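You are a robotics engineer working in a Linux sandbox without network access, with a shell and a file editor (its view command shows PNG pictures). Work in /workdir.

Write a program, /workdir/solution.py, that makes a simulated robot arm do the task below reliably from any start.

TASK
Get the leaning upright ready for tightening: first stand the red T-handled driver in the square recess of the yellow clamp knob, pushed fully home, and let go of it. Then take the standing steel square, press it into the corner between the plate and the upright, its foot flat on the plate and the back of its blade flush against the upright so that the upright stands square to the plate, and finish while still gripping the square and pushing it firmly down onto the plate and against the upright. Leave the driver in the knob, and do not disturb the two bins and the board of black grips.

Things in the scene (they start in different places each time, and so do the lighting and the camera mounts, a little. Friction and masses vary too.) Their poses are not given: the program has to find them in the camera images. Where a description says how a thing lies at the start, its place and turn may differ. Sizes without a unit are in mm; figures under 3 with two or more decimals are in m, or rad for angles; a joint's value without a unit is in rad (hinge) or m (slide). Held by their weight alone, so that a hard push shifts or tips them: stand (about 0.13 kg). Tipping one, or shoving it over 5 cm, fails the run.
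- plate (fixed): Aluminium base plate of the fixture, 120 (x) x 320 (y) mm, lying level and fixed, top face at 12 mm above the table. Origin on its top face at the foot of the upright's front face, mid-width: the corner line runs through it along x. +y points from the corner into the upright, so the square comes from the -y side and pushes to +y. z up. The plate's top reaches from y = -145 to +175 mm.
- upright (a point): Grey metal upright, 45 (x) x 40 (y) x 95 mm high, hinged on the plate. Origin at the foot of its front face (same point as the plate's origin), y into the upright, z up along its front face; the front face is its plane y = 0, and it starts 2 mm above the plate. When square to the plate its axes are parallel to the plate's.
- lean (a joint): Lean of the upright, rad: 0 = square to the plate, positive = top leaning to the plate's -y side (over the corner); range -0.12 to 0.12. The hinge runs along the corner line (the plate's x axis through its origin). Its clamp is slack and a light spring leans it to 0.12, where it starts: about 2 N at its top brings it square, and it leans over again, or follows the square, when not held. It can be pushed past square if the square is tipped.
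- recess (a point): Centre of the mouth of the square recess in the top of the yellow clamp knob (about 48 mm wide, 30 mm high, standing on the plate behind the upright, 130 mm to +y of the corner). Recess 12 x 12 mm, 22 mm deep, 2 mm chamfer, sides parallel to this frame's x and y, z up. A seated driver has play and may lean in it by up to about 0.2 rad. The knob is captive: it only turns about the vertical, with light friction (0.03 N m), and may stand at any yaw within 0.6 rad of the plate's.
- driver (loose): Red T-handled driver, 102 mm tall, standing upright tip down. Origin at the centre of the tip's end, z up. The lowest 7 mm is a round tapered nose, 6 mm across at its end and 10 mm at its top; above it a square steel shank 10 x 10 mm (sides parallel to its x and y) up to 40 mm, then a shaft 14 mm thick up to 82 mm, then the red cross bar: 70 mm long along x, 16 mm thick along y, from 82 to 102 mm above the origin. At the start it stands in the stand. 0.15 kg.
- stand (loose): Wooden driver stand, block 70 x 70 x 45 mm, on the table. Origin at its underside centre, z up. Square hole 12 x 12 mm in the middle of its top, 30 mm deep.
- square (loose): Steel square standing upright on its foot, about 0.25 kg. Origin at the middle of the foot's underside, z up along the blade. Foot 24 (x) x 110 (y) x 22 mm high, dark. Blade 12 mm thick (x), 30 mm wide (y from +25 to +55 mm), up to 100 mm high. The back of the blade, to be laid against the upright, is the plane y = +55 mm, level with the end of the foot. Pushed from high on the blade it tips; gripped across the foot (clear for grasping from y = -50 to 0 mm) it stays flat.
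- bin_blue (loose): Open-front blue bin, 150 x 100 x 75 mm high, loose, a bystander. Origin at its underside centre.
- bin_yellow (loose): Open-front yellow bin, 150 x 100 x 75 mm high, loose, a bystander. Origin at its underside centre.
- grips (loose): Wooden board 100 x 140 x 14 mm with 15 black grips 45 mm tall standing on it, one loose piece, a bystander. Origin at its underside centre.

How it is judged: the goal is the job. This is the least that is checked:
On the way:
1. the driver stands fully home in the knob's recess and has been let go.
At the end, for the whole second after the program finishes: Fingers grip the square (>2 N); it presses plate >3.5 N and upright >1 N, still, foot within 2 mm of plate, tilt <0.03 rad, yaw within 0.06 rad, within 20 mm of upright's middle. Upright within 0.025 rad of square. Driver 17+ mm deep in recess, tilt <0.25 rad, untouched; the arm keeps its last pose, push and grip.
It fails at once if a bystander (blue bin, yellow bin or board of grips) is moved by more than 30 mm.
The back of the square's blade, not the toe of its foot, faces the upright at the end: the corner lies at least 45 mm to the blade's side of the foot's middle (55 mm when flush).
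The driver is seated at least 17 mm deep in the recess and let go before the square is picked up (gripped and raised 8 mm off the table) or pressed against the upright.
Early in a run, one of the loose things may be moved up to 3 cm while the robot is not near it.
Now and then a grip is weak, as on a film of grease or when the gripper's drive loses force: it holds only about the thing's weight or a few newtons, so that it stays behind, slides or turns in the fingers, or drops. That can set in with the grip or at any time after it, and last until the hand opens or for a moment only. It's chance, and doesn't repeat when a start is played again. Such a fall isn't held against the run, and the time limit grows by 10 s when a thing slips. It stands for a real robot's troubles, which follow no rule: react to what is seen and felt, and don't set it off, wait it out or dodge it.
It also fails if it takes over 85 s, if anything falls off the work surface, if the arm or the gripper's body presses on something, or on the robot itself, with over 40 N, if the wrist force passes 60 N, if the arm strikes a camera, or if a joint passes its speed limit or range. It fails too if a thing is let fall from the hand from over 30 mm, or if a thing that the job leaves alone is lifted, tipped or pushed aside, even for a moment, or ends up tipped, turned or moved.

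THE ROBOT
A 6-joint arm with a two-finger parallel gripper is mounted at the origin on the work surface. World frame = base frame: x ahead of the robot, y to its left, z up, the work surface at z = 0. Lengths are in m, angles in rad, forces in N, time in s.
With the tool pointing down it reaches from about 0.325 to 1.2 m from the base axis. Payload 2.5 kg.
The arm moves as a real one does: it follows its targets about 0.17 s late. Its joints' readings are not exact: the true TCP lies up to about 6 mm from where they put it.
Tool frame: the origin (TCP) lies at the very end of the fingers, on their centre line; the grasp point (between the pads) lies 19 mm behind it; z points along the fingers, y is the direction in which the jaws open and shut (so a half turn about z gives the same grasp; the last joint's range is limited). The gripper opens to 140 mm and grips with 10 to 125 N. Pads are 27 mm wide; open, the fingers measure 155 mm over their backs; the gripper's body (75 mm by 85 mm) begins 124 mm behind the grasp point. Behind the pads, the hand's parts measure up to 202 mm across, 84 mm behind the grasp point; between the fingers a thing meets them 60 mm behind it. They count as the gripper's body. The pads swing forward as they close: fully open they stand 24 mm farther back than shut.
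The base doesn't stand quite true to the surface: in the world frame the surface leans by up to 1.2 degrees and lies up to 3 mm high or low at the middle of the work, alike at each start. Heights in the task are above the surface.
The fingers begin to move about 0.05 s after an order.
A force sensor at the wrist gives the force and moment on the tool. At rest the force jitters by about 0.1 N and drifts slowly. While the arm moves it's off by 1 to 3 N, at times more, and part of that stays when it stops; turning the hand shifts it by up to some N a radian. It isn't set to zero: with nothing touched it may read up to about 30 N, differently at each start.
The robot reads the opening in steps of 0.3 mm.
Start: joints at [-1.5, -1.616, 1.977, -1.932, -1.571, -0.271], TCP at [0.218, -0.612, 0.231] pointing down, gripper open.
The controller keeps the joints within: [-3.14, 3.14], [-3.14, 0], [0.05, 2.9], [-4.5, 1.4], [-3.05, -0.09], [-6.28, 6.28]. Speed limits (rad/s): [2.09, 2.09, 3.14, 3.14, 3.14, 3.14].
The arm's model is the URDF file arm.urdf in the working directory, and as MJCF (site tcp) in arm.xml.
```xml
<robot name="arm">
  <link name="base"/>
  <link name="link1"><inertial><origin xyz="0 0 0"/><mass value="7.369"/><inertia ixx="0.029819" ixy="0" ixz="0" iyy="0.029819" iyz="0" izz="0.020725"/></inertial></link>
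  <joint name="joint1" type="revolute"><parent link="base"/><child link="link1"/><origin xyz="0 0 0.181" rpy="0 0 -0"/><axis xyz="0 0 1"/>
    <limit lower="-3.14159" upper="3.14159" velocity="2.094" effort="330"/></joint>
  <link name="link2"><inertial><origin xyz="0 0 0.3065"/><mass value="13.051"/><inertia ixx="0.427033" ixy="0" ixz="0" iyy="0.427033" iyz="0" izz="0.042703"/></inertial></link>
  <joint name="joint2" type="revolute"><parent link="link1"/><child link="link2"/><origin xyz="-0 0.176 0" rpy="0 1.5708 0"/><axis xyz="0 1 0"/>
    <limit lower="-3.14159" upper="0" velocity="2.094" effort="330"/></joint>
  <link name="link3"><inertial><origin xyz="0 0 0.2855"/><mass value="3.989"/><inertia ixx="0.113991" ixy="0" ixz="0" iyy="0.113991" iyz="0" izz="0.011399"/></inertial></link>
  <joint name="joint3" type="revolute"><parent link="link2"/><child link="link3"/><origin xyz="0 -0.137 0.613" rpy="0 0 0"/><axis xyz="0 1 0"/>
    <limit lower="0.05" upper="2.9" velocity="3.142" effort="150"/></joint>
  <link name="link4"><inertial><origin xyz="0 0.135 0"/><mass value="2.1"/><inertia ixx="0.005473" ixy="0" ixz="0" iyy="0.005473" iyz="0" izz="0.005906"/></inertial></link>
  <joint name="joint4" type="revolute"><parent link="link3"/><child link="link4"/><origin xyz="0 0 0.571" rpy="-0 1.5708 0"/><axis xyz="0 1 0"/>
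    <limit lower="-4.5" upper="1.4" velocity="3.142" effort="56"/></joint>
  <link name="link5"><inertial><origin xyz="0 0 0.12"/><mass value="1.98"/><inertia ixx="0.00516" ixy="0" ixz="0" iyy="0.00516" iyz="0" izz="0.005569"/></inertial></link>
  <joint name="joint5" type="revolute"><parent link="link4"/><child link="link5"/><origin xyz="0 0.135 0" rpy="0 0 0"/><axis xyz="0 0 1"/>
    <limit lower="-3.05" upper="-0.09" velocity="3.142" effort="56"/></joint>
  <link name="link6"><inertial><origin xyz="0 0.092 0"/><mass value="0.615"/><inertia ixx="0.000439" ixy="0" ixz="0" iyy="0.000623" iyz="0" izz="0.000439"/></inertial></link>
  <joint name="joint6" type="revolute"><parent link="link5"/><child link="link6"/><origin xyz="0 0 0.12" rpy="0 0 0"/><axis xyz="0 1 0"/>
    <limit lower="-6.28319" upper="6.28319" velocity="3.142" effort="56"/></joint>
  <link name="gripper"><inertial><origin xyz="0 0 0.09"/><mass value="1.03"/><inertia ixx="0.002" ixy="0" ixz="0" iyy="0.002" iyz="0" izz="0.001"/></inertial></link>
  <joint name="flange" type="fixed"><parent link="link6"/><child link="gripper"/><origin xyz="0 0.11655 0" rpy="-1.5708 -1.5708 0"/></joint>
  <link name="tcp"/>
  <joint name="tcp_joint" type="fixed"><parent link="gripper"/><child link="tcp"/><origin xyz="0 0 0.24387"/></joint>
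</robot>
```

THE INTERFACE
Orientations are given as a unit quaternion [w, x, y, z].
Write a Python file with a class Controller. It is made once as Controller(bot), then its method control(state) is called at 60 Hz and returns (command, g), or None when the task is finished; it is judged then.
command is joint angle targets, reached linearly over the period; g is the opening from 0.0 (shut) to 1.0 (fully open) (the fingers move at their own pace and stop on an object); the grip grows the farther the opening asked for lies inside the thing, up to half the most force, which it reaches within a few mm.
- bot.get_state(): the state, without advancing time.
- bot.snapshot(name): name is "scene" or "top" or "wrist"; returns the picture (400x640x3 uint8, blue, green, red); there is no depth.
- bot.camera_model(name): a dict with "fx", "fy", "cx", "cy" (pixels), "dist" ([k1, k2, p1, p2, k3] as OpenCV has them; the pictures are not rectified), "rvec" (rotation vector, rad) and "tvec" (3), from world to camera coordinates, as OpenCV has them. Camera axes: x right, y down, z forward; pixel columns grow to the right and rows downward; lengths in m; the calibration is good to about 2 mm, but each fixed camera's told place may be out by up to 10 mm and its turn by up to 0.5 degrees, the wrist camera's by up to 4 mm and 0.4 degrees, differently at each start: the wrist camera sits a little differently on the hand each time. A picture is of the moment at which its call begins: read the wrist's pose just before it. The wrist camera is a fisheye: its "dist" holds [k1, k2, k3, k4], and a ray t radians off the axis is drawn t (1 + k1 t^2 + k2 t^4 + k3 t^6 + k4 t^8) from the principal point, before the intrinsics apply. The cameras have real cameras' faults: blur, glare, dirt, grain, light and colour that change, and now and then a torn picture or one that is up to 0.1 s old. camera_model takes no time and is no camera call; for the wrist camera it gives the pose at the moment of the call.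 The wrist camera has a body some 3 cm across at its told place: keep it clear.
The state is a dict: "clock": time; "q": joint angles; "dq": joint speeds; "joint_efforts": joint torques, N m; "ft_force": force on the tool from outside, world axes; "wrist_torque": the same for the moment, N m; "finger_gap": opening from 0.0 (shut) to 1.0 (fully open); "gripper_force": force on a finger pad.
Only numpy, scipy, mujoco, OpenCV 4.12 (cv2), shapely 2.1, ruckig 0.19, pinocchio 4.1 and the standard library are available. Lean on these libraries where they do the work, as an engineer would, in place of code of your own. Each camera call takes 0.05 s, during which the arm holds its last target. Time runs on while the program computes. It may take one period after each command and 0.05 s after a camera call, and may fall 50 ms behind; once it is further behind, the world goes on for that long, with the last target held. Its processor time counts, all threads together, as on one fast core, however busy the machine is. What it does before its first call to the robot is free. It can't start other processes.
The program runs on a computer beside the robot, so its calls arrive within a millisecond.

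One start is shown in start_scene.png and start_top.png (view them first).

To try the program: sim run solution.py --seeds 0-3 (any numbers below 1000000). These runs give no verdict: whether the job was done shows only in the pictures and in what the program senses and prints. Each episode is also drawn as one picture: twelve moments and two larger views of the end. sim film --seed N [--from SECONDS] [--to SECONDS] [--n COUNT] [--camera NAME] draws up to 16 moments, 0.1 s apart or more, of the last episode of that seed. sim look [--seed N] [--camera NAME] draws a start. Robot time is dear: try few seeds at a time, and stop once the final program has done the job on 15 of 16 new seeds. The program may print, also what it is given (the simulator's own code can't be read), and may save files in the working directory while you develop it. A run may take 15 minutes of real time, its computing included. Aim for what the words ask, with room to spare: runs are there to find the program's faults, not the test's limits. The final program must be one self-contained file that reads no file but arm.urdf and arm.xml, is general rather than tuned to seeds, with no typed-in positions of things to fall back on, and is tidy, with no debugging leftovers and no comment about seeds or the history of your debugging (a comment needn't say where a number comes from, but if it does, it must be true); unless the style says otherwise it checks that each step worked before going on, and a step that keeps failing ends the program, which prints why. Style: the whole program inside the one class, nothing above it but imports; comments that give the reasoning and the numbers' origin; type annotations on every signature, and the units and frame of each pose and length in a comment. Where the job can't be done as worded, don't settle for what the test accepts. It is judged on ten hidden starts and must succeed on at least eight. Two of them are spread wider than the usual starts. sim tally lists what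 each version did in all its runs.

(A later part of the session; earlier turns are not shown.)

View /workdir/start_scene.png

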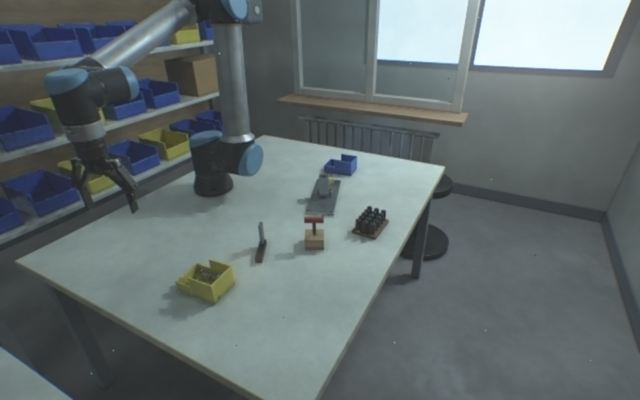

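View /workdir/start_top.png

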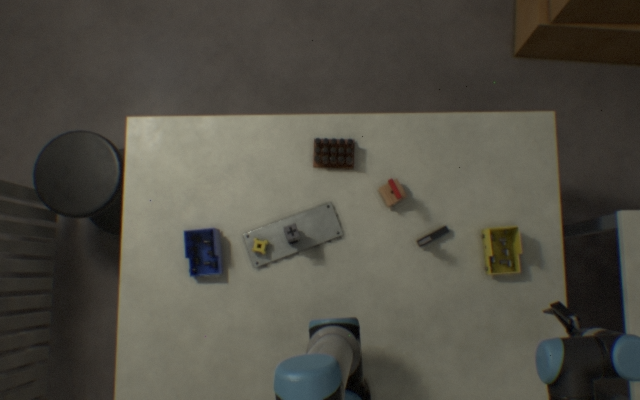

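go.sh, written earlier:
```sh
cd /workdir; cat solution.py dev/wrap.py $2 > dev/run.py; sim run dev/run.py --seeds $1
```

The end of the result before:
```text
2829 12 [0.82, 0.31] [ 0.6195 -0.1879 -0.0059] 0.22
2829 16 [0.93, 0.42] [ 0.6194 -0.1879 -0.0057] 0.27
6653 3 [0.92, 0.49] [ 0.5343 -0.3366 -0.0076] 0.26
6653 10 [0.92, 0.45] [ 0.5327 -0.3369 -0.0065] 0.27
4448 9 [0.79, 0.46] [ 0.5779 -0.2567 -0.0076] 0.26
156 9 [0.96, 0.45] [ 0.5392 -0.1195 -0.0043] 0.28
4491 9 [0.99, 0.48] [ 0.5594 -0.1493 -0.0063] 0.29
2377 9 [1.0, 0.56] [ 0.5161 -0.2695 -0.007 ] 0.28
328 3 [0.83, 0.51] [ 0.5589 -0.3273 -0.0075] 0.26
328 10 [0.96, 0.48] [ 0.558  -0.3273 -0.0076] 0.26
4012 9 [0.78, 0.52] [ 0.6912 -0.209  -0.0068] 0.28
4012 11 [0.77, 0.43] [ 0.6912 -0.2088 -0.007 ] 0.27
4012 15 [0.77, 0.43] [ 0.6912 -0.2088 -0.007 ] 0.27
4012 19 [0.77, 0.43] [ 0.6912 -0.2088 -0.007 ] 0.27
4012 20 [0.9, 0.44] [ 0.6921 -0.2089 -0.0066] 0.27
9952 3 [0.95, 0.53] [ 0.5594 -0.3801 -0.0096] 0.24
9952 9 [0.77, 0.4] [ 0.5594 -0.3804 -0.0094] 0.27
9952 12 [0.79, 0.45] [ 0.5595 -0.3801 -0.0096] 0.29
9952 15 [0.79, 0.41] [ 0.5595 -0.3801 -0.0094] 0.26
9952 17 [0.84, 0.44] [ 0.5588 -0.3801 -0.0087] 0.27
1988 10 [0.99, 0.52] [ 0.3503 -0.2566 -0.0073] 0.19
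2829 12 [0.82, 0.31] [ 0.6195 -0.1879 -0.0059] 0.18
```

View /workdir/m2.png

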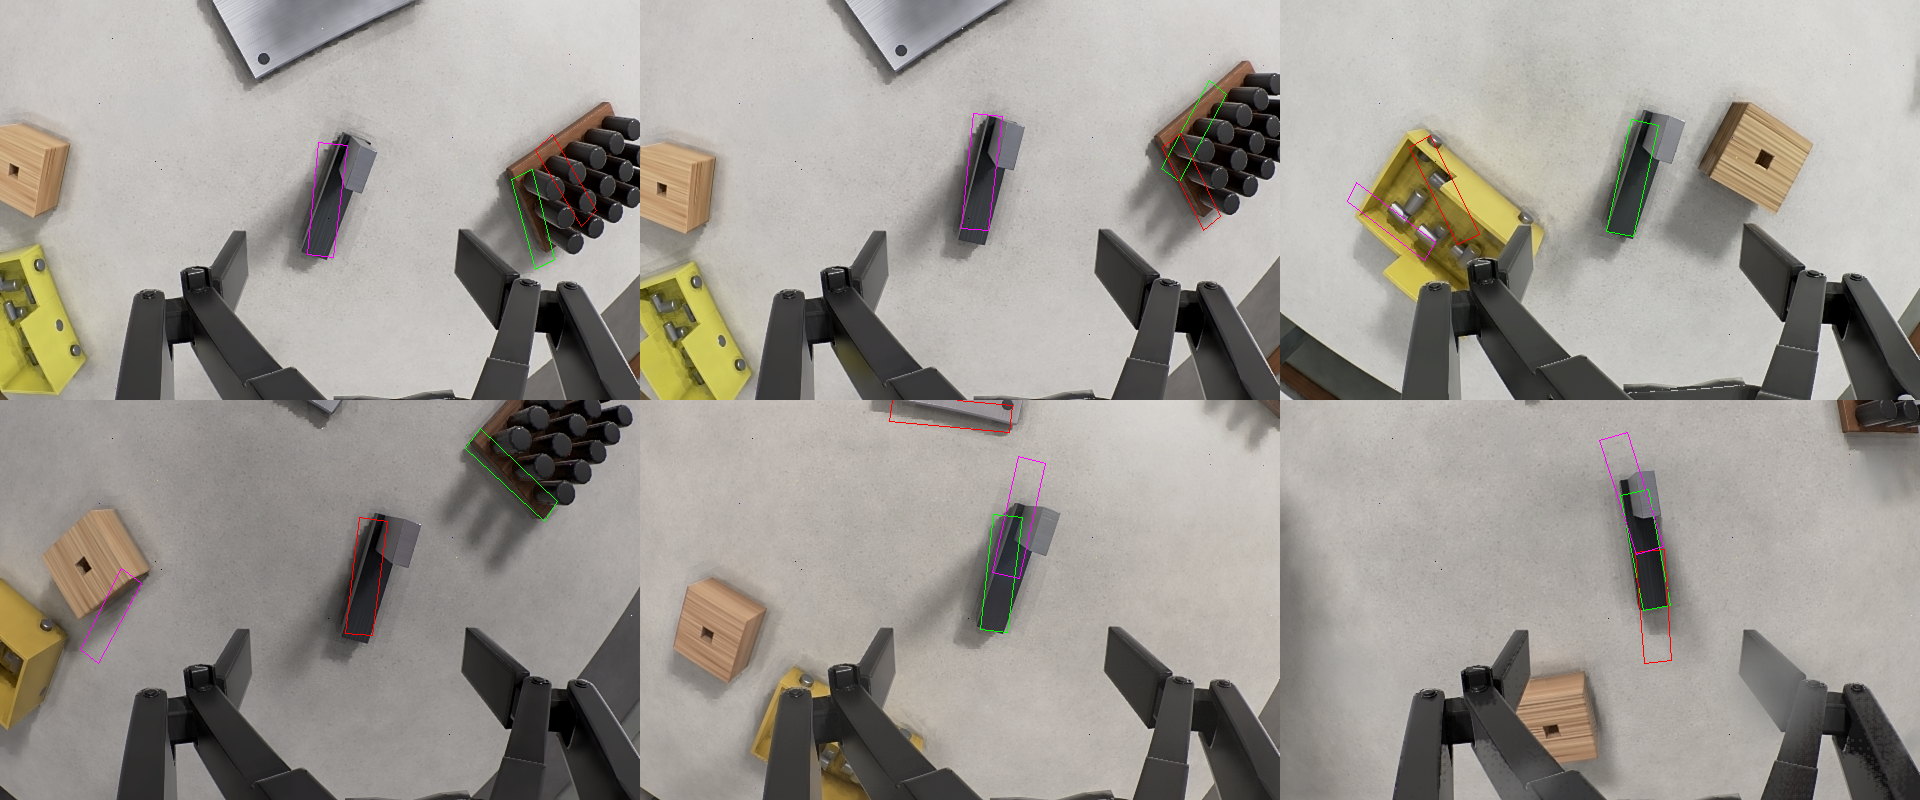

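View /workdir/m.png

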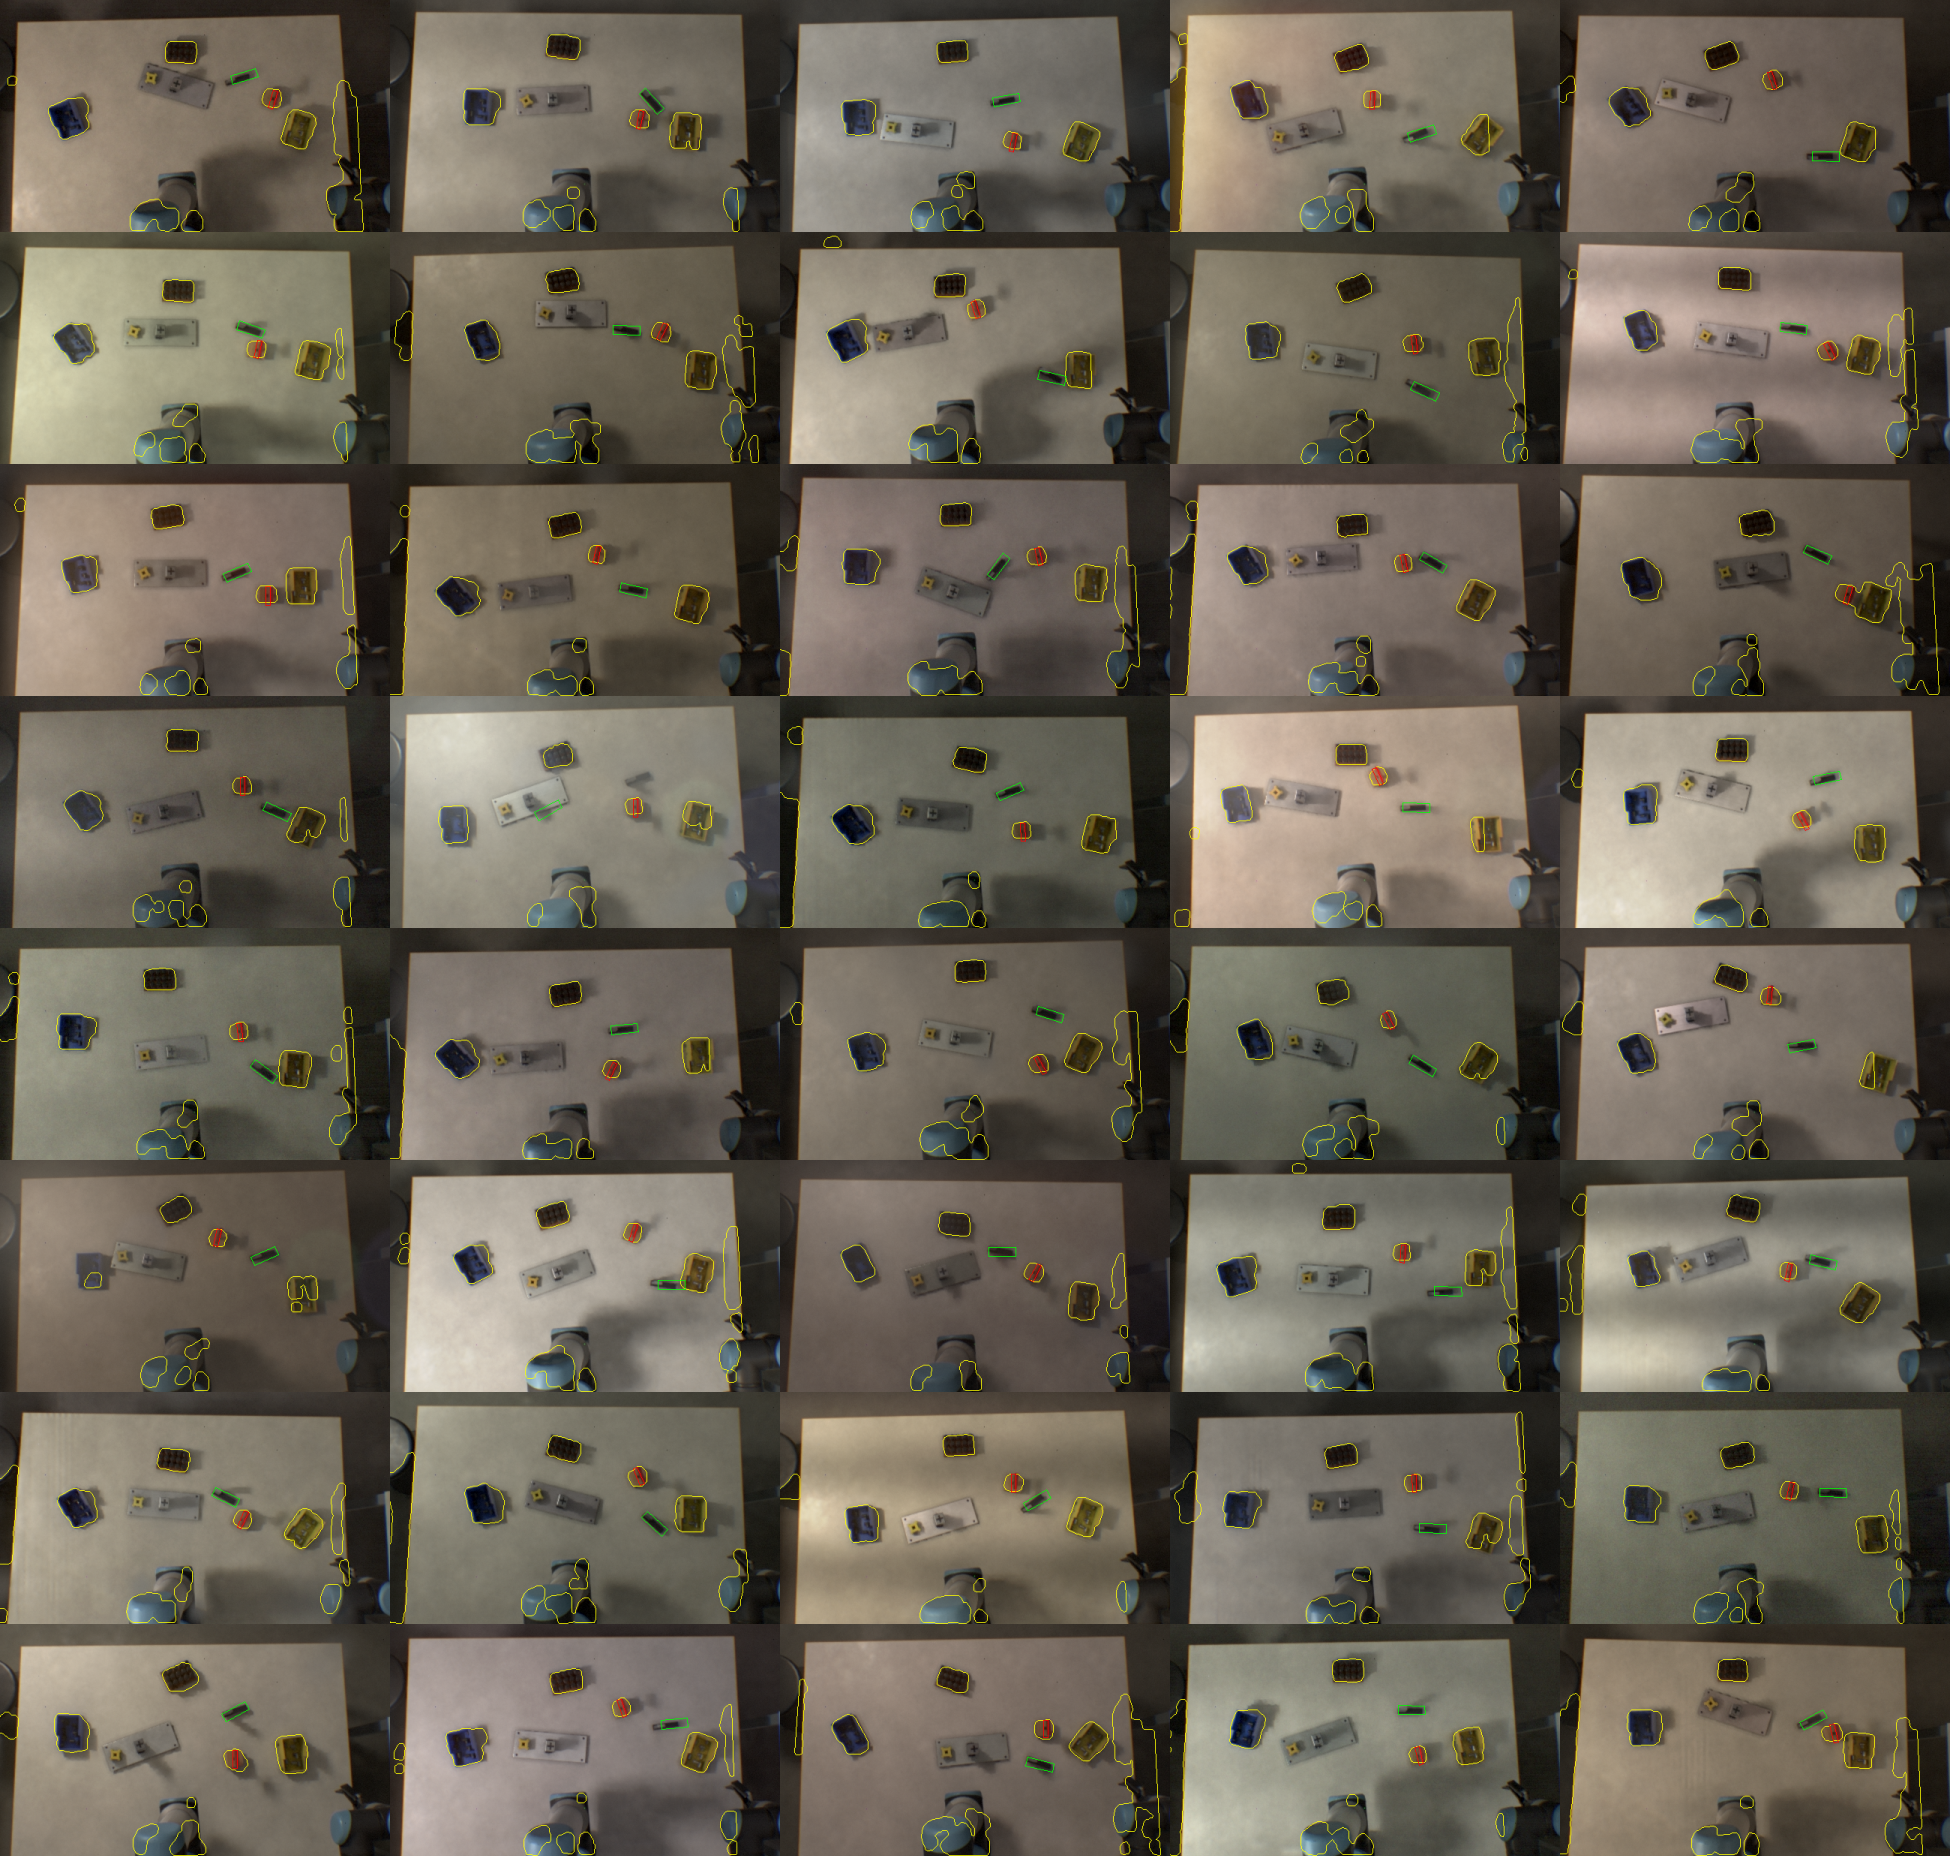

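```bash
cd /workdir && cat -n solution.py | sed -n 1,480p
```

```bash
cd /workdir && cat -n solution.py | sed -n '481,$p' | head -260
```

```bash
cd /workdir && cat -n solution.py | sed -n '741,$p'; cat dev/go.sh dev/wrap.py; sim tally
```

```text
     1	import itertools
     2	from collections.abc import Callable, Generator, Sequence
     3	from dataclasses import dataclass
     4	from typing import Any, NamedTuple
     5	
     6	import cv2
     7	import mujoco
     8	import numpy as np
     9	import ruckig
    10	import shapely
    11	from scipy.ndimage import map_coordinates
    12	from scipy.optimize import least_squares
    13	from scipy.spatial.transform import Rotation
    14	
    15	
    16	class Controller:
    17	    """Seats the T-handled driver in the knob, then presses the square into the corner.
    18	
    19	    The top camera tells roughly where things are. The wrist camera, calibrated on the
    20	    hand's own pads, then fits each thing's outline, on the table and again in the hand.
    21	    The last millimetres are felt with the wrist sensor. A step that slips is started again.
    22	
    23	    Units are m, rad, N and s, except that the shapes given to _box and _post are in mm.
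    24	    A pose is a 4 x 4 matrix in the world frame unless its comment names another frame.
    25	    Each thing's own frame is the one in the task. A height is taken above the table, along
    26	    the plate's normal. Methods returning Steps are generators that yield once per period.
    27	    """
    28	
    29	    Steps = Generator[None, None, Any]
    30	
    31	    DT = 1 / 60
    32	    OPENING = 0.140  # m, between the open pads
    33	    JOINT_SPEED = np.array([2.09, 2.09, 3.14, 3.14, 3.14, 3.14])  # rad/s, the arm's limits
    34	    ATTEMPTS = 5  # tries at each half of the job
    35	
    36	    PLATE_TOP = 0.012  # m above the table
    37	    KNOB = (0.0, 0.130, 0.030)  # m, mouth of the recess in the plate's frame
    38	    RECESS_DEPTH = 0.022  # m
    39	    START_LEAN = 0.12  # rad, of the untouched upright
    40	    BAR = (0.0, 0.0, 0.092)  # m, middle of the cross bar in the driver's frame
    41	    BAR_LENGTH = 0.070  # m
    42	    FOOT_WIDTH = 0.024  # m
    43	    HEEL = 0.055  # m, y of the blade's back in the square's frame
    44	    FOOT_GRIP = (0.0, -0.020, 0.005)  # m, TCP in the square's frame: tips just clear of the ground
    45	    LOW_CARRY = 0.022  # m, height of the carried square's foot: 10 mm over the plate
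    46	    CLEAR_HEIGHT = 0.145  # m, passes over the tallest thing, the seated driver (0.122)
    47	
    48	    # The task asks for 3.5 N on the plate and 1 N on the upright. Each contact's friction can
    49	    # take a share of the other's load, so both pushes are several times that.
    50	    PUSH_DOWN = 16.0  # N
    51	    PUSH_AHEAD = 9.0  # N
    52	
    53	    class Failure(Exception):
    54	        """The job cannot go on."""
    55	
    56	    class Retry(Exception):
    57	        """This attempt has failed, but another may work."""
    58	
    59	    class Part(NamedTuple):
    60	        """A convex piece of a thing."""
    61	
    62	        corners: np.ndarray  # m, n x 3, in the thing's frame
    63	        cue: str  # the picture in which it stands out; "" if it only hides other parts
    64	        layer: int  # it hides the outlines of parts whose layer is not higher
    65	
    66	    @dataclass
    67	    class View:
    68	        """A picture and what is needed to measure in it."""
    69	
    70	        image: np.ndarray
    71	        cues: dict[str, np.ndarray]
    72	        matrix: np.ndarray  # pixels, intrinsics
    73	        dist: np.ndarray
    74	        told: np.ndarray  # camera pose as told, world frame
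    75	        q: np.ndarray  # rad, joint angles
    76	        tool: np.ndarray  # TCP pose, world frame
    77	        gap: float  # m, between the pads
    78	        on_wrist: bool
    79	
    80	    def __init__(self, bot: Any) -> None:
    81	        cv2.setNumThreads(1)
    82	        self.bot = bot
    83	        self.model = mujoco.MjModel.from_xml_path("arm.xml")
    84	        self.data = mujoco.MjData(self.model)
    85	        self._build_shapes()
    86	        self.state = bot.get_state()
    87	        self.forces: list[np.ndarray] = []  # N, world axes, the latest readings
    88	        self.q = np.array(self.state["q"])  # rad, commanded joints
    89	        self.gap = self.OPENING  # m, commanded opening
    90	        self.target = self._fk(self.q)  # commanded TCP pose
    91	        self.park = self.target  # TCP pose at the start, out of the top camera's way
    92	        self.mount_fix = np.eye(4)  # true wrist camera pose in the told camera's frame
    93	        self.plate = self._pose((0, 0, self.PLATE_TOP))  # only sets the level until the plate is seen
    94	        self.knob_yaw = 0.0  # rad, in the plate's frame
    95	        self.bystanders = self.stand = shapely.Polygon()  # m, footprints in world x and y
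    96	        self.job = self._job()
    97	
    98	    def control(self, state: dict[str, Any]) -> tuple[np.ndarray, float] | None:
    99	        self.state = state
   100	        self.forces = self.forces[-7:] + [np.array(state["ft_force"])]
   101	        try:
   102	            next(self.job)
   103	        except StopIteration:
   104	            return None
   105	        except self.Failure as why:
   106	            print(f"Stopped: {why}.")
   107	            return None
   108	        return self.q, self.gap / self.OPENING
   109	
   110	    # ------------------------------------------------------------------ the job
   111	
   112	    def _job(self) -> Steps:
   113	        top = self._look("top")
   114	        self._calibrate(self._look())
   115	        yield from self._find_plate(top)
   116	        yield from self._keep_trying("seating the driver", self._seat_driver, self._spot_driver, top)
   117	        yield from self._keep_trying("pressing the square home", self._place_square, self._spot_square, top)
   118	        print("Done: the driver is seated and the square is pressed into the corner.")
   119	
   120	    def _keep_trying(self, name: str, step: Callable[[np.ndarray], Steps],
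   121	                     spot: Callable[[View], list[np.ndarray]], top: View) -> Steps:
   122	        """Runs step(rough pose of the thing) until it works.
   123	
   124	        A step returns False if the thing is not there. After a slip it is sought where the hand
   125	        lost it, and failing that with the top camera again, the arm parked.
   126	        """
   127	        hints = spot(top)
   128	        for _ in range(self.ATTEMPTS):
   129	            try:
   130	                for hint in hints[:3]:
   131	                    if (yield from step(hint)):
   132	                        return
   133	                print(f"{name}: the thing is not where it was expected")
   134	                yield from self._travel(self.park)
   135	                hints = spot(self._look("top"))
   136	            except self.Retry as why:
   137	                print(f"{name}: {why}")
   138	                hints = [self._level(self.target[:3, 3], self._yaw_of(self.plate), 0)]
   139	                yield from self._rise()
   140	        raise self.Failure(f"{name} failed {self.ATTEMPTS} times")
   141	
   142	    # ---------------------------------------------------------------- the plate
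   143	
   144	    def _find_plate(self, top: View) -> Steps:
   145	        """Measures the plate, whose normal also gives the table's lean, and the knob's yaw."""
   146	        guesses = [self._plate_about(top, knob) for knob in self._spot(top, "yellow", (0.04, 0.04), 0.04)[:3]]
   147	        for index in np.argsort([-score for score, _ in guesses]):
   148	            rough = guesses[index][1]
   149	            # From 0.2 m above its middle all four screws are in view.
   150	            yield from self._travel(self._hand_at(self._apply(rough, (0, 0.02, 0)), self._ahead_yaw(rough), 0.2))
   151	            view = self._look()
   152	            if not self._calibrate(view):
   153	                continue
   154	            knob = self._search(view, "yellow", (0.04, 0.04), 0.036, self._apply(rough, self.KNOB), 0.09)[0]
   155	            plate, support = self._fit(view, self.screw_parts + self._leaning_cross(),
   156	                                       [self._plate_about(view, knob)[1]], (0.005, 0.005, 0.005, 0.015, 0.015, 0.02))
   157	            knob, knob_support = self._fit(
   158	                view, self.knob_parts, [plate @ self._pose(self.KNOB, (0, 0, yaw)) for yaw in (-0.6, -0.2, 0.2, 0.6)],
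   159	                (0.0005, 0.0005, 0, 0, 0, 0.2))
   160	            if support > 0.6 and knob_support > 0.5:
   161	                self.plate, self.knob_yaw = plate, self._yaw_of(np.linalg.inv(plate) @ knob)
   162	                self.bystanders = self._bulky_things(top, plate[:3, 3] - rough[:3, 3])
   163	                return
   164	        raise self.Failure("the plate and its knob were not found")
   165	
   166	    def _plate_about(self, view: View, knob: np.ndarray) -> tuple[float, np.ndarray]:
   167	        """Swings the plate about the knob until its screws and cross lie on dark spots: (score, pose)."""
   168	        scale = view.matrix[0, 0] / np.linalg.norm(self._camera(view)[:3, 3] - knob[:3, 3])  # pixels per m
   169	        spots = cv2.morphologyEx(view.cues["dark"], cv2.MORPH_TOPHAT, self._disc(2 * round(0.008 * scale) + 3))
   170	        spots = cv2.GaussianBlur(np.minimum(spots, 0.25), (0, 0), 0.003 * scale)
   171	        marks = [part.corners.mean(axis=0) for part in self.screw_parts + self._leaning_cross()[:1]]
   172	        poses = [self._level(knob[:3, 3], yaw, self.PLATE_TOP) @ self._pose((0, -self.KNOB[1], 0))
   173	                 for yaw in np.radians(np.arange(0, 360, 0.5))]
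   174	        pixels = self._project(view, np.vstack([self._apply(pose, marks) for pose in poses]))
   175	        hits = map_coordinates(spots, pixels.T[::-1], order=1).reshape(len(poses), -1)
   176	        scores = np.sqrt(hits + 1e-3).mean(axis=1)  # the root favours five faint hits over one strong one
   177	        return float(scores.max()), poses[scores.argmax()]
   178	
   179	    def _bulky_things(self, top: View, correction: np.ndarray) -> shapely.Geometry:
   180	        """Footprints (m, world x and y) of the things beside the plate; correction is the top camera's error there."""
   181	        # Things differ from the table around them in colour, or are darker than a shadow makes it.
   182	        small = cv2.resize(top.image, None, fx=0.25, fy=0.25, interpolation=cv2.INTER_AREA)
   183	        around = cv2.resize(cv2.medianBlur(small, 31), top.image.shape[1::-1]).astype(np.float32)
   184	        ratio = (cv2.GaussianBlur(top.image.astype(np.float32), (0, 0), 1) + 8) / (around + 8)
   185	        odd = np.maximum(np.ptp(ratio, axis=2) / ratio.mean(axis=2) / 0.15, (1 - ratio.mean(axis=2)) / 0.4)
   186	        cell, frame = 0.004, self._level(self.plate[:3, 3], 0, 0.03)
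   187	        mask = (self._flatten(top, odd, frame, 0.8, cell) > 1).astype(np.uint8)
   188	        # Only what is 48 mm wide is kept, so the square drops out.
   189	        mask = cv2.morphologyEx(cv2.morphologyEx(mask, cv2.MORPH_CLOSE, self._disc(3)), cv2.MORPH_OPEN, self._disc(12))
   190	        things = [shapely.Polygon((ring[:, 0] - len(mask) // 2) * cell + frame[:2, 3] + correction[:2]).buffer(0)
   191	                  for ring in cv2.findContours(mask, cv2.RETR_EXTERNAL, cv2.CHAIN_APPROX_SIMPLE)[0] if len(ring) > 3]
   192	        plate = self._footprint(self.plate, self.plate_corners).buffer(0.01)
   193	        return shapely.union_all(things).difference(plate).buffer(-0.01).buffer(0.01).simplify(0.002)
   194	
   195	    # --------------------------------------------------------------- the driver
   196	
   197	    def _spot_driver(self, top: View) -> list[np.ndarray]:
   198	        """Rough poses, their x along the bar."""
   199	        bars = self._spot(top, "red", (0.016, self.BAR_LENGTH), 0.08)
   200	        return [bar @ self._pose(turn=(0, 0, np.pi / 2)) for bar in bars[:1]]
   201	
   202	    def _seat_driver(self, hint: np.ndarray) -> Steps:
   203	        found = yield from self._find_driver(hint)
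   204	        if found is None:
   205	            return False
   206	        driver, place = found
   207	        held = yield from self._pick_driver(driver, place)
   208	        mouth = self._mouth_for(held)
   209	        try:
   210	            if place != "knob":
   211	                yield from self._carry_driver(held, mouth)
   212	            yield from self._insert_driver(held, mouth)
   213	        except self.Retry as why:
   214	            if self._holds(self.BAR_LENGTH):  # starting again would mean letting it fall
   215	                raise self.Failure(f"{why} while carrying the driver") from why
   216	            raise
   217	        # Once let go it may lean 0.2 rad, which moves the bar 18 mm: open beyond that.
   218	        yield from self._open(0.115)
   219	        yield from self._move(self._raised(self.target, 0.06), 0.2)
   220	        view = self._look()
   221	        bar = self._search(view, "red", (0.018, self.BAR_LENGTH), 0.112, mouth[:3, 3], 0.07)[0]
   222	        driver, support = self._fit_standing_bar(view, bar)
   223	        offset = self._apply(np.linalg.inv(mouth) @ driver, self.BAR) - self.BAR  # m, mouth's frame
   224	        # One picture gives this height to a few mm; stuck on the chamfer it would stand 13 mm higher.
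   225	        if support < 0.5 or np.linalg.norm(offset[:2]) > 0.03 or offset[2] > 0.009 - self.RECESS_DEPTH:
   226	            raise self.Retry("it is not standing in the recess")
   227	        return True
   228	
   229	    def _find_driver(self, hint: np.ndarray) -> Steps:
   230	        """Returns (driver's pose, "stand" or "knob" or "lying"), or None."""
   231	        for _ in range(2):
   232	            yaw = self._nearest_yaw(self._ahead_yaw(hint), np.pi)
   233	            yield from self._travel(self._hand_at(hint[:3, 3], yaw, 0.16, 0.02))
   234	            view = self._look()
   235	            bar = self._search(view, "red", (0.018, self.BAR_LENGTH), 0.11, hint[:3, 3], 0.14)[0]
   236	            driver, support = self._fit_standing_bar(view, bar)
   237	            found = self._in_hole(view, driver) if support > 0.55 else None
   238	            if found is None:
   239	                bar = self._search(view, "red", (0.02, self.BAR_LENGTH), 0.018, hint[:3, 3], 0.25)[0]
   240	                driver, support = self._fit_lying_driver(view, bar)
   241	                if support < 0.55:
   242	                    return None
   243	                found = driver, "lying"
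   244	            middle = self._apply(found[0], self.BAR)
   245	            if np.linalg.norm((middle - hint[:3, 3])[:2]) < 0.06:
   246	                break
   247	            hint = self._level(middle, self._yaw_of(driver), 0)  # seen too obliquely: look from above it
   248	        return found
   249	
   250	    def _fit_standing_bar(self, view: View, bar: np.ndarray) -> tuple[np.ndarray, float]:
< truncated lines 251-277 >
... 277	    def _pick_driver(self, driver: np.ndarray, place: str) -> Steps:
   278	        """Grips the bar by its ends, which leaves the shank in the wrist camera's sight.
   279	
   280	        Returns the driver's pose in the tool frame.
   281	        """
   282	        bar = self._apply(driver, self.BAR)
   283	        if place == "lying":
   284	            # Tilted 0.45 rad here, the hand need only tilt 1.1 rad the other way to stand it up.
   285	            tilt = 0.45
   286	            yaw = float(np.arctan2(-driver[1, 2], -driver[0, 2]))
   287	            ends = [self._ground(self._apply(driver, (x, 0, self.BAR[2]))) for x in (-0.045, 0.045)]
   288	            # The pad's low corner, 13.5 mm off its middle, stays 2 mm above the ground.
   289	            pad = self._hand_at(bar, yaw, max(ends) + 0.002 + 0.0135 * np.sin(tilt), -0.002)
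   290	            grasp = pad @ self._pose(turn=(0, tilt, 0)) @ self._pose((0, 0, self._setback(self.BAR_LENGTH)))
   291	        else:
   292	            grasp = self._hand_at(bar, self._nearest_yaw(self._ahead_yaw(driver), np.pi), self._height(bar) - 0.019)
   293	        self.gap = 0.115 if place == "knob" else 0.086
   294	        if place == "lying":
   295	            yield from self._move(self._raised(grasp, 0.13), settle=False)
   296	        yield from self._move(self._raised(grasp, 0.03), 0.3)
   297	        blocked = yield from self._probe(-self._up(), 0.03, 0.035, 5, self._force())
   298	        if blocked and self._height(self.target[:3, 3]) > self._height(bar) + 0.002:
   299	            raise self.Retry("the fingers were blocked on the way down")
   300	        yield from self._close_on(self.BAR_LENGTH)
   301	        # Its height is known while it still rests in its place; the picture adds where the pads have it.
   302	        view = self._look()
   303	        seen, support = self._fit(view, self.driver_parts[:2], [driver], (0.002, 0.002, 0.0003, 0.01, 0.02, 0.03)
   304	                                  if place != "lying" else (0.003, 0.001, 0.002, 0.04, 0.03, 0.03), self.BAR)
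   305	        return np.linalg.inv(view.tool) @ (seen if support > 0.5 else driver)
   306	
   307	    def _driver_trouble(self) -> str:
   308	        """There is nowhere to stand the driver on the way, so a weak grip is no reason to stop."""
   309	        return "" if self._holds(self.BAR_LENGTH) else "it has dropped"
   310	
   311	    def _driver_in_hand(self, view: View, held: np.ndarray) -> np.ndarray:
   312	        """Updates the driver's pose in the tool frame. Slipping, it slides along its shaft or turns about the bar."""
   313	        if trouble := self._driver_trouble():
   314	            raise self.Retry(trouble)
   315	        for slides, turns in (((0,), (0, -0.07, 0.07)), (np.arange(-0.016, 0.03, 0.008), (-0.3, -0.15, 0, 0.15, 0.3))):
   316	            guesses = [view.tool @ held @ self._about(self.BAR, self._pose((0, 0, slide), (turn, 0, 0)))
   317	                       for slide in slides for turn in turns]
   318	            seen, support = self._fit(view, self.driver_parts, guesses, (0.0007, 0.0004, 0.004, 0.08, 0.01, 0.01), self.BAR)
   319	            if support > 0.65:
   320	                break
   321	        return np.linalg.inv(view.tool) @ seen if support > 0.45 else held
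   322	
   323	    def _mouth_for(self, held: np.ndarray) -> np.ndarray:
   324	        """The recess's pose, in whichever of its four turns suits the hand best."""
   325	        mouths = [self.plate @ self._pose(self.KNOB, (0, 0, self.knob_yaw + k * np.pi / 2)) for k in range(4)]
   326	        wanted = self.plate[:3, 1]
   327	        if held[2, 2] > -0.9:  # a tilted hand leans outwards, away from the upright and the arm's base
   328	            wanted = wanted + mouths[0][:3, 3] / np.linalg.norm(mouths[0][:3, 3])
   329	        return mouths[int(np.argmax([(mouth @ np.linalg.inv(held))[:3, 0] @ wanted for mouth in mouths]))]
   330	
   331	    def _carry_driver(self, held: np.ndarray, mouth: np.ndarray) -> Steps:
   332	        # A short lift shows whether the grip holds while letting go is still harmless.
   333	        yield from self._probe(self._up(), 0.016, 0.04, 10, self._force())
   334	        lifted = self._driver_in_hand(self._look(), held)
   335	        if np.linalg.norm(self._apply(lifted, self.BAR) - self._apply(held, self.BAR)) > 0.003 or self._grip_is_weak():
   336	            yield from self._set_down(0.016, 0.086)
   337	            raise self.Retry("the grip did not hold")
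   338	        # The tip passes 25 mm over the upright (109 mm), as far as the bar can slide before it drops.
   339	        over = self._raised(mouth, 0.092) @ np.linalg.inv(held)
   340	        rise = self._height(over[:3, 3]) - self._height(self.target[:3, 3])
   341	        yield from self._move(self._raised(self.target, rise), 0.2, settle=False, watch=self._driver_trouble)
   342	        yield from self._move(over, 0.3, settle=False, watch=self._driver_trouble)
   343	
   344	    def _insert_driver(self, held: np.ndarray, mouth: np.ndarray) -> Steps:
   345	        """Pushes the tip to the bottom of the recess; returns with the driver still gripped."""
   346	        up = self._up()
   347	        # The nose finds the chamfer from 5 mm off, so misses are followed up in steps of 3 mm (mouth's frame).
   348	        for nudge in ((0, 0, 0), (0, 0.003, 0), (0, -0.003, 0), (0.003, 0, 0), (-0.003, 0, 0)):
   349	            yield from self._move(self._raised(mouth, 0.026) @ np.linalg.inv(held), 0.2, watch=self._driver_trouble)
   350	            # Tip and knob are measured in one picture, so the arm's and the camera's errors cancel.
   351	            view = self._look()
   352	            held = self._driver_in_hand(view, held)
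   353	            parts = self.screw_parts + self._placed(self._pose(self.KNOB, (0, 0, self.knob_yaw)), self.knob_parts)
   354	            plate, support = self._fit(view, parts, [self.plate], (0.002, 0.002, 0.0005, 0, 0, 0),
   355	                                       hidden_by=self._placed(view.tool @ held, self.driver_parts))
   356	            aim = plate @ np.linalg.inv(self.plate) @ mouth if support > 0.5 else mouth
   357	            yield from self._move(self._raised(aim @ self._pose(nudge), 0.004) @ np.linalg.inv(held), 0.1)
   358	            zero = self._force()
   359	            for _ in range(3):
   360	                left = self._apply(np.linalg.inv(aim) @ self.target @ held, (0, 0, 0))[2] + self.RECESS_DEPTH
   361	                stopped = yield from self._probe(-up, left + 0.005, 0.01, 7, zero, give=0.0015)
   362	                depth = -(np.linalg.inv(aim) @ self._tool() @ held)[2, 3]
   363	                if not stopped or depth > self.RECESS_DEPTH - 0.005:
   364	                    break
   365	                yield from self._press(7 * up, zero, 0.7)  # time to slide off the chamfer
   366	            yield from self._wait(0.15)
   367	            view = self._look()
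   368	            held = self._driver_in_hand(view, held)
   369	            depth = -(np.linalg.inv(aim) @ view.tool @ held)[2, 3]
   370	            if depth > self.RECESS_DEPTH - 0.005:
   371	                return
   372	            if depth > 0.011 or (depth > 0.004 and not stopped):  # the nose is in: it can be let go and gripped anew
   373	                yield from self._open(0.115)
   374	                raise self.Retry("it stuck or slid before it was home")
   375	        raise self.Failure("the driver's tip does not find the recess")
   376	
   377	    # --------------------------------------------------------------- the square
   378	
   379	    def _spot_square(self, top: View) -> list[np.ndarray]:
   380	        return sorted(self._spot(top, "dark", (self.FOOT_WIDTH, 0.1), 0.02), key=self._is_taken)
   381	
   382	    def _place_square(self, hint: np.ndarray) -> Steps:
   383	        square = yield from self._find_square(hint)
   384	        if square is None:
   385	            return False
   386	        if square[:3, 2] @ self._up() < 0.7:
   387	            yield from self._stand_square_up(square)
   388	            raise self.Retry("it had toppled, and has been stood up")
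   389	        held = yield from self._pick_square(square)
   390	        try:
   391	            yield from self._carry_square(held)
   392	            yield from self._press_square(held)
   393	        except self.Retry:
   394	            yield from self._set_down(self._height(self.target[:3, 3]) - 0.002, 0.044)
   395	            raise
   396	        return True
   397	
   398	    def _find_square(self, hint: np.ndarray) -> Steps:
   399	        """Returns the square's pose, standing or on its side, or None."""
   400	        self.gap = 0.115  # the fingers out of the picture's middle
   401	        for _ in range(2):
   402	            yaw = self._nearest_yaw(self._ahead_yaw(hint), np.pi)
   403	            yield from self._travel(self._hand_at(hint[:3, 3], yaw, self.CLEAR_HEIGHT, 0.02))
   404	            square = self._recognise_square(self._look(), hint[:3, 3])
   405	            if square is None or np.linalg.norm((square - hint)[:2, 3]) < 0.06:
   406	                break
   407	            hint = self._level(square[:3, 3], self._ahead_yaw(square, -np.pi / 2), 0)  # look again from above it
   408	        return square
   409	
   410	    def _recognise_square(self, view: View, near: np.ndarray) -> np.ndarray | None:
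   411	        """Tries each way of resting on each dark bar around the world point near."""
   412	        square, best = None, 0.6
   413	        feet = self._search(view, "dark", (self.FOOT_WIDTH, 0.1), 0.02, near, 0.17, 6)
   414	        for foot in sorted(feet, key=self._is_taken)[:2]:
   415	            for guesses, slack in self._square_postures(foot):
   416	                guesses = self._sweep(view, self.square_parts, guesses)
   417	                pose, support = self._fit(view, self.square_parts, guesses, slack, reach=5)
   418	                pixels = self._project(view, self._apply(pose, self.square_parts[0].corners))
   419	                # A piece of outline at the picture's border fits too many things.
   420	                if support > best and np.all((pixels > -15) & (pixels < np.add(view.image.shape[1::-1], 15))):
   421	                    square, best = pose, support
   422	            if best > 0.7:
   423	                break
   424	        return square
   425	
   426	    def _is_taken(self, foot: np.ndarray) -> bool:
   427	        """Whether a dark bar lies on something else, and so is unlikely to be the square."""
   428	        taken = shapely.union(self.bystanders, self._footprint(self.plate, self.fixture_corners))
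   429	        return taken.contains(shapely.Point(foot[:2, 3]))
   430	
   431	    def _square_postures(self, foot: np.ndarray) -> list[tuple[list[np.ndarray], Sequence[float]]]:
   432	        """Ways the square may rest, given the dark bar that its foot makes: (poses to try, slack of the fit)."""
   433	        def flat(height: float, spread: float) -> list[np.ndarray]:
   434	            # The blade hides one end of the foot, which shifts the bar's middle and skews it.
   435	            return [self._level(foot[:3, 3], self._yaw_of(foot) + turn, height) @ self._pose((0, 0.005, 0))
   436	                    for turn in np.add.outer((0, np.pi), np.arange(-spread, spread + 0.01, 0.07)).ravel()]
   437	
   438	        grounds = {self._ground(self._apply(foot, (0, y, 0))) for y in (-0.065, 0, 0.065)}
   439	        postures = [(flat(ground, 0.35), (0.003, 0.003, 0.002, 0, 0, 0.05)) for ground in sorted(grounds)]
   440	        if len(grounds) > 1:  # one end up on the plate's edge
   441	            postures.append(([pose @ self._pose(turn=(pitch, 0, 0)) for pose in flat(0.008, 0.21) for pitch in (-0.14, 0.14)],
   442	                             (0.003, 0.003, 0.003, 0.05, 0, 0.05)))
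   443	        # On its side the thinner blade sinks until its top touches: 6 mm in 78 mm, 0.077 rad.
   444	        sides = [pose @ self._pose(turn=(0, side * (np.pi / 2 + 0.077), 0)) @ self._pose((0, -0.005, -0.011))
   445	                 for pose in flat(self._ground(foot[:3, 3]) + 0.013, 0.14) for side in (-1, 1)]
   446	        return postures + [(sides, (0.002, 0.003, 0.003, 0.05, 0.03, 0.03))]
   447	
   448	    def _stand_square_up(self, square: np.ndarray) -> Steps:
   449	        """Takes a toppled square by the blade's edges and turns it a quarter turn onto its foot."""
   450	        up, tilt = self._up(), np.pi / 4
   451	        pinch = self._apply(square, (0, 0.04, 0.05))  # on the blade, the pads clear of the foot
   452	        yaw = float(np.arctan2(square[1, 2], square[0, 2]))  # the hand leans towards the blade's top, camera uppermost
   453	        ground = self._ground(pinch)
   454	        grasp = self._hand_at(pinch, yaw, ground + 0.002 + 0.0135 * np.sin(tilt)) @ self._pose(turn=(0, -tilt, 0))
   455	        grasp = grasp @ self._pose((0, 0, self._setback(0.03)))
   456	        self.gap = 0.05
   457	        yield from self._move(self._raised(grasp, 0.14), settle=False)
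   458	        yield from self._move(self._raised(grasp, 0.03), 0.3)
   459	        yield from self._probe(-up, 0.03, 0.03, 5, self._force())
   460	        yield from self._close_on(0.03)
   461	        held = np.linalg.inv(self._tool()) @ square
   462	        upright = self._level(self._apply(square, (0, 0, 0.03)), self._ahead_yaw(square, -np.pi / 2), ground + 0.02)
   463	        yield from self._move(self._raised(self.target, 0.06), 0.15, settle=False)
   464	        yield from self._move(upright @ np.linalg.inv(held), 0.25)
   465	        yield from self._set_down(0.026, 0.07)
   466	
   467	    def _pick_square(self, square: np.ndarray) -> Steps:
   468	        """Grips the foot, the camera over the blade. Returns the square's pose in the tool frame."""
   469	        grip = self._pose(self.FOOT_GRIP, (0, 0, np.pi / 2)) @ self._pose(turn=(np.pi, 0, 0))  # square's frame
   470	        self.gap = 0.042  # narrow, as the stand or a bin may be close
   471	        if abs(self._turn_of(np.linalg.inv(self.target) @ square @ grip)[2]) > 0.4:
   472	            yield from self._move(self._raised(square @ grip, self.CLEAR_HEIGHT), settle=False)
   473	        yield from self._move(self._raised(square @ grip, 0.105), 0.4, settle=False)
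   474	        yield from self._move(self._raised(square @ grip, 0.03), 0.25)
   475	        # From here the blade's top is only 0.16 m from the camera, so its size gives the height well.
   476	        square, support = self._fit(self._look(), self.square_parts, [square], (0.002, 0.002, 0.003, 0, 0, 0.02))
   477	        if support < 0.5:
   478	            raise self.Retry("it was lost from sight")
   479	        yield from self._move(self._raised(square @ grip, 0.022), 0.15)
   480	        if (yield from self._probe(-self._up(), 0.022, 0.03, 5, self._force())):
```

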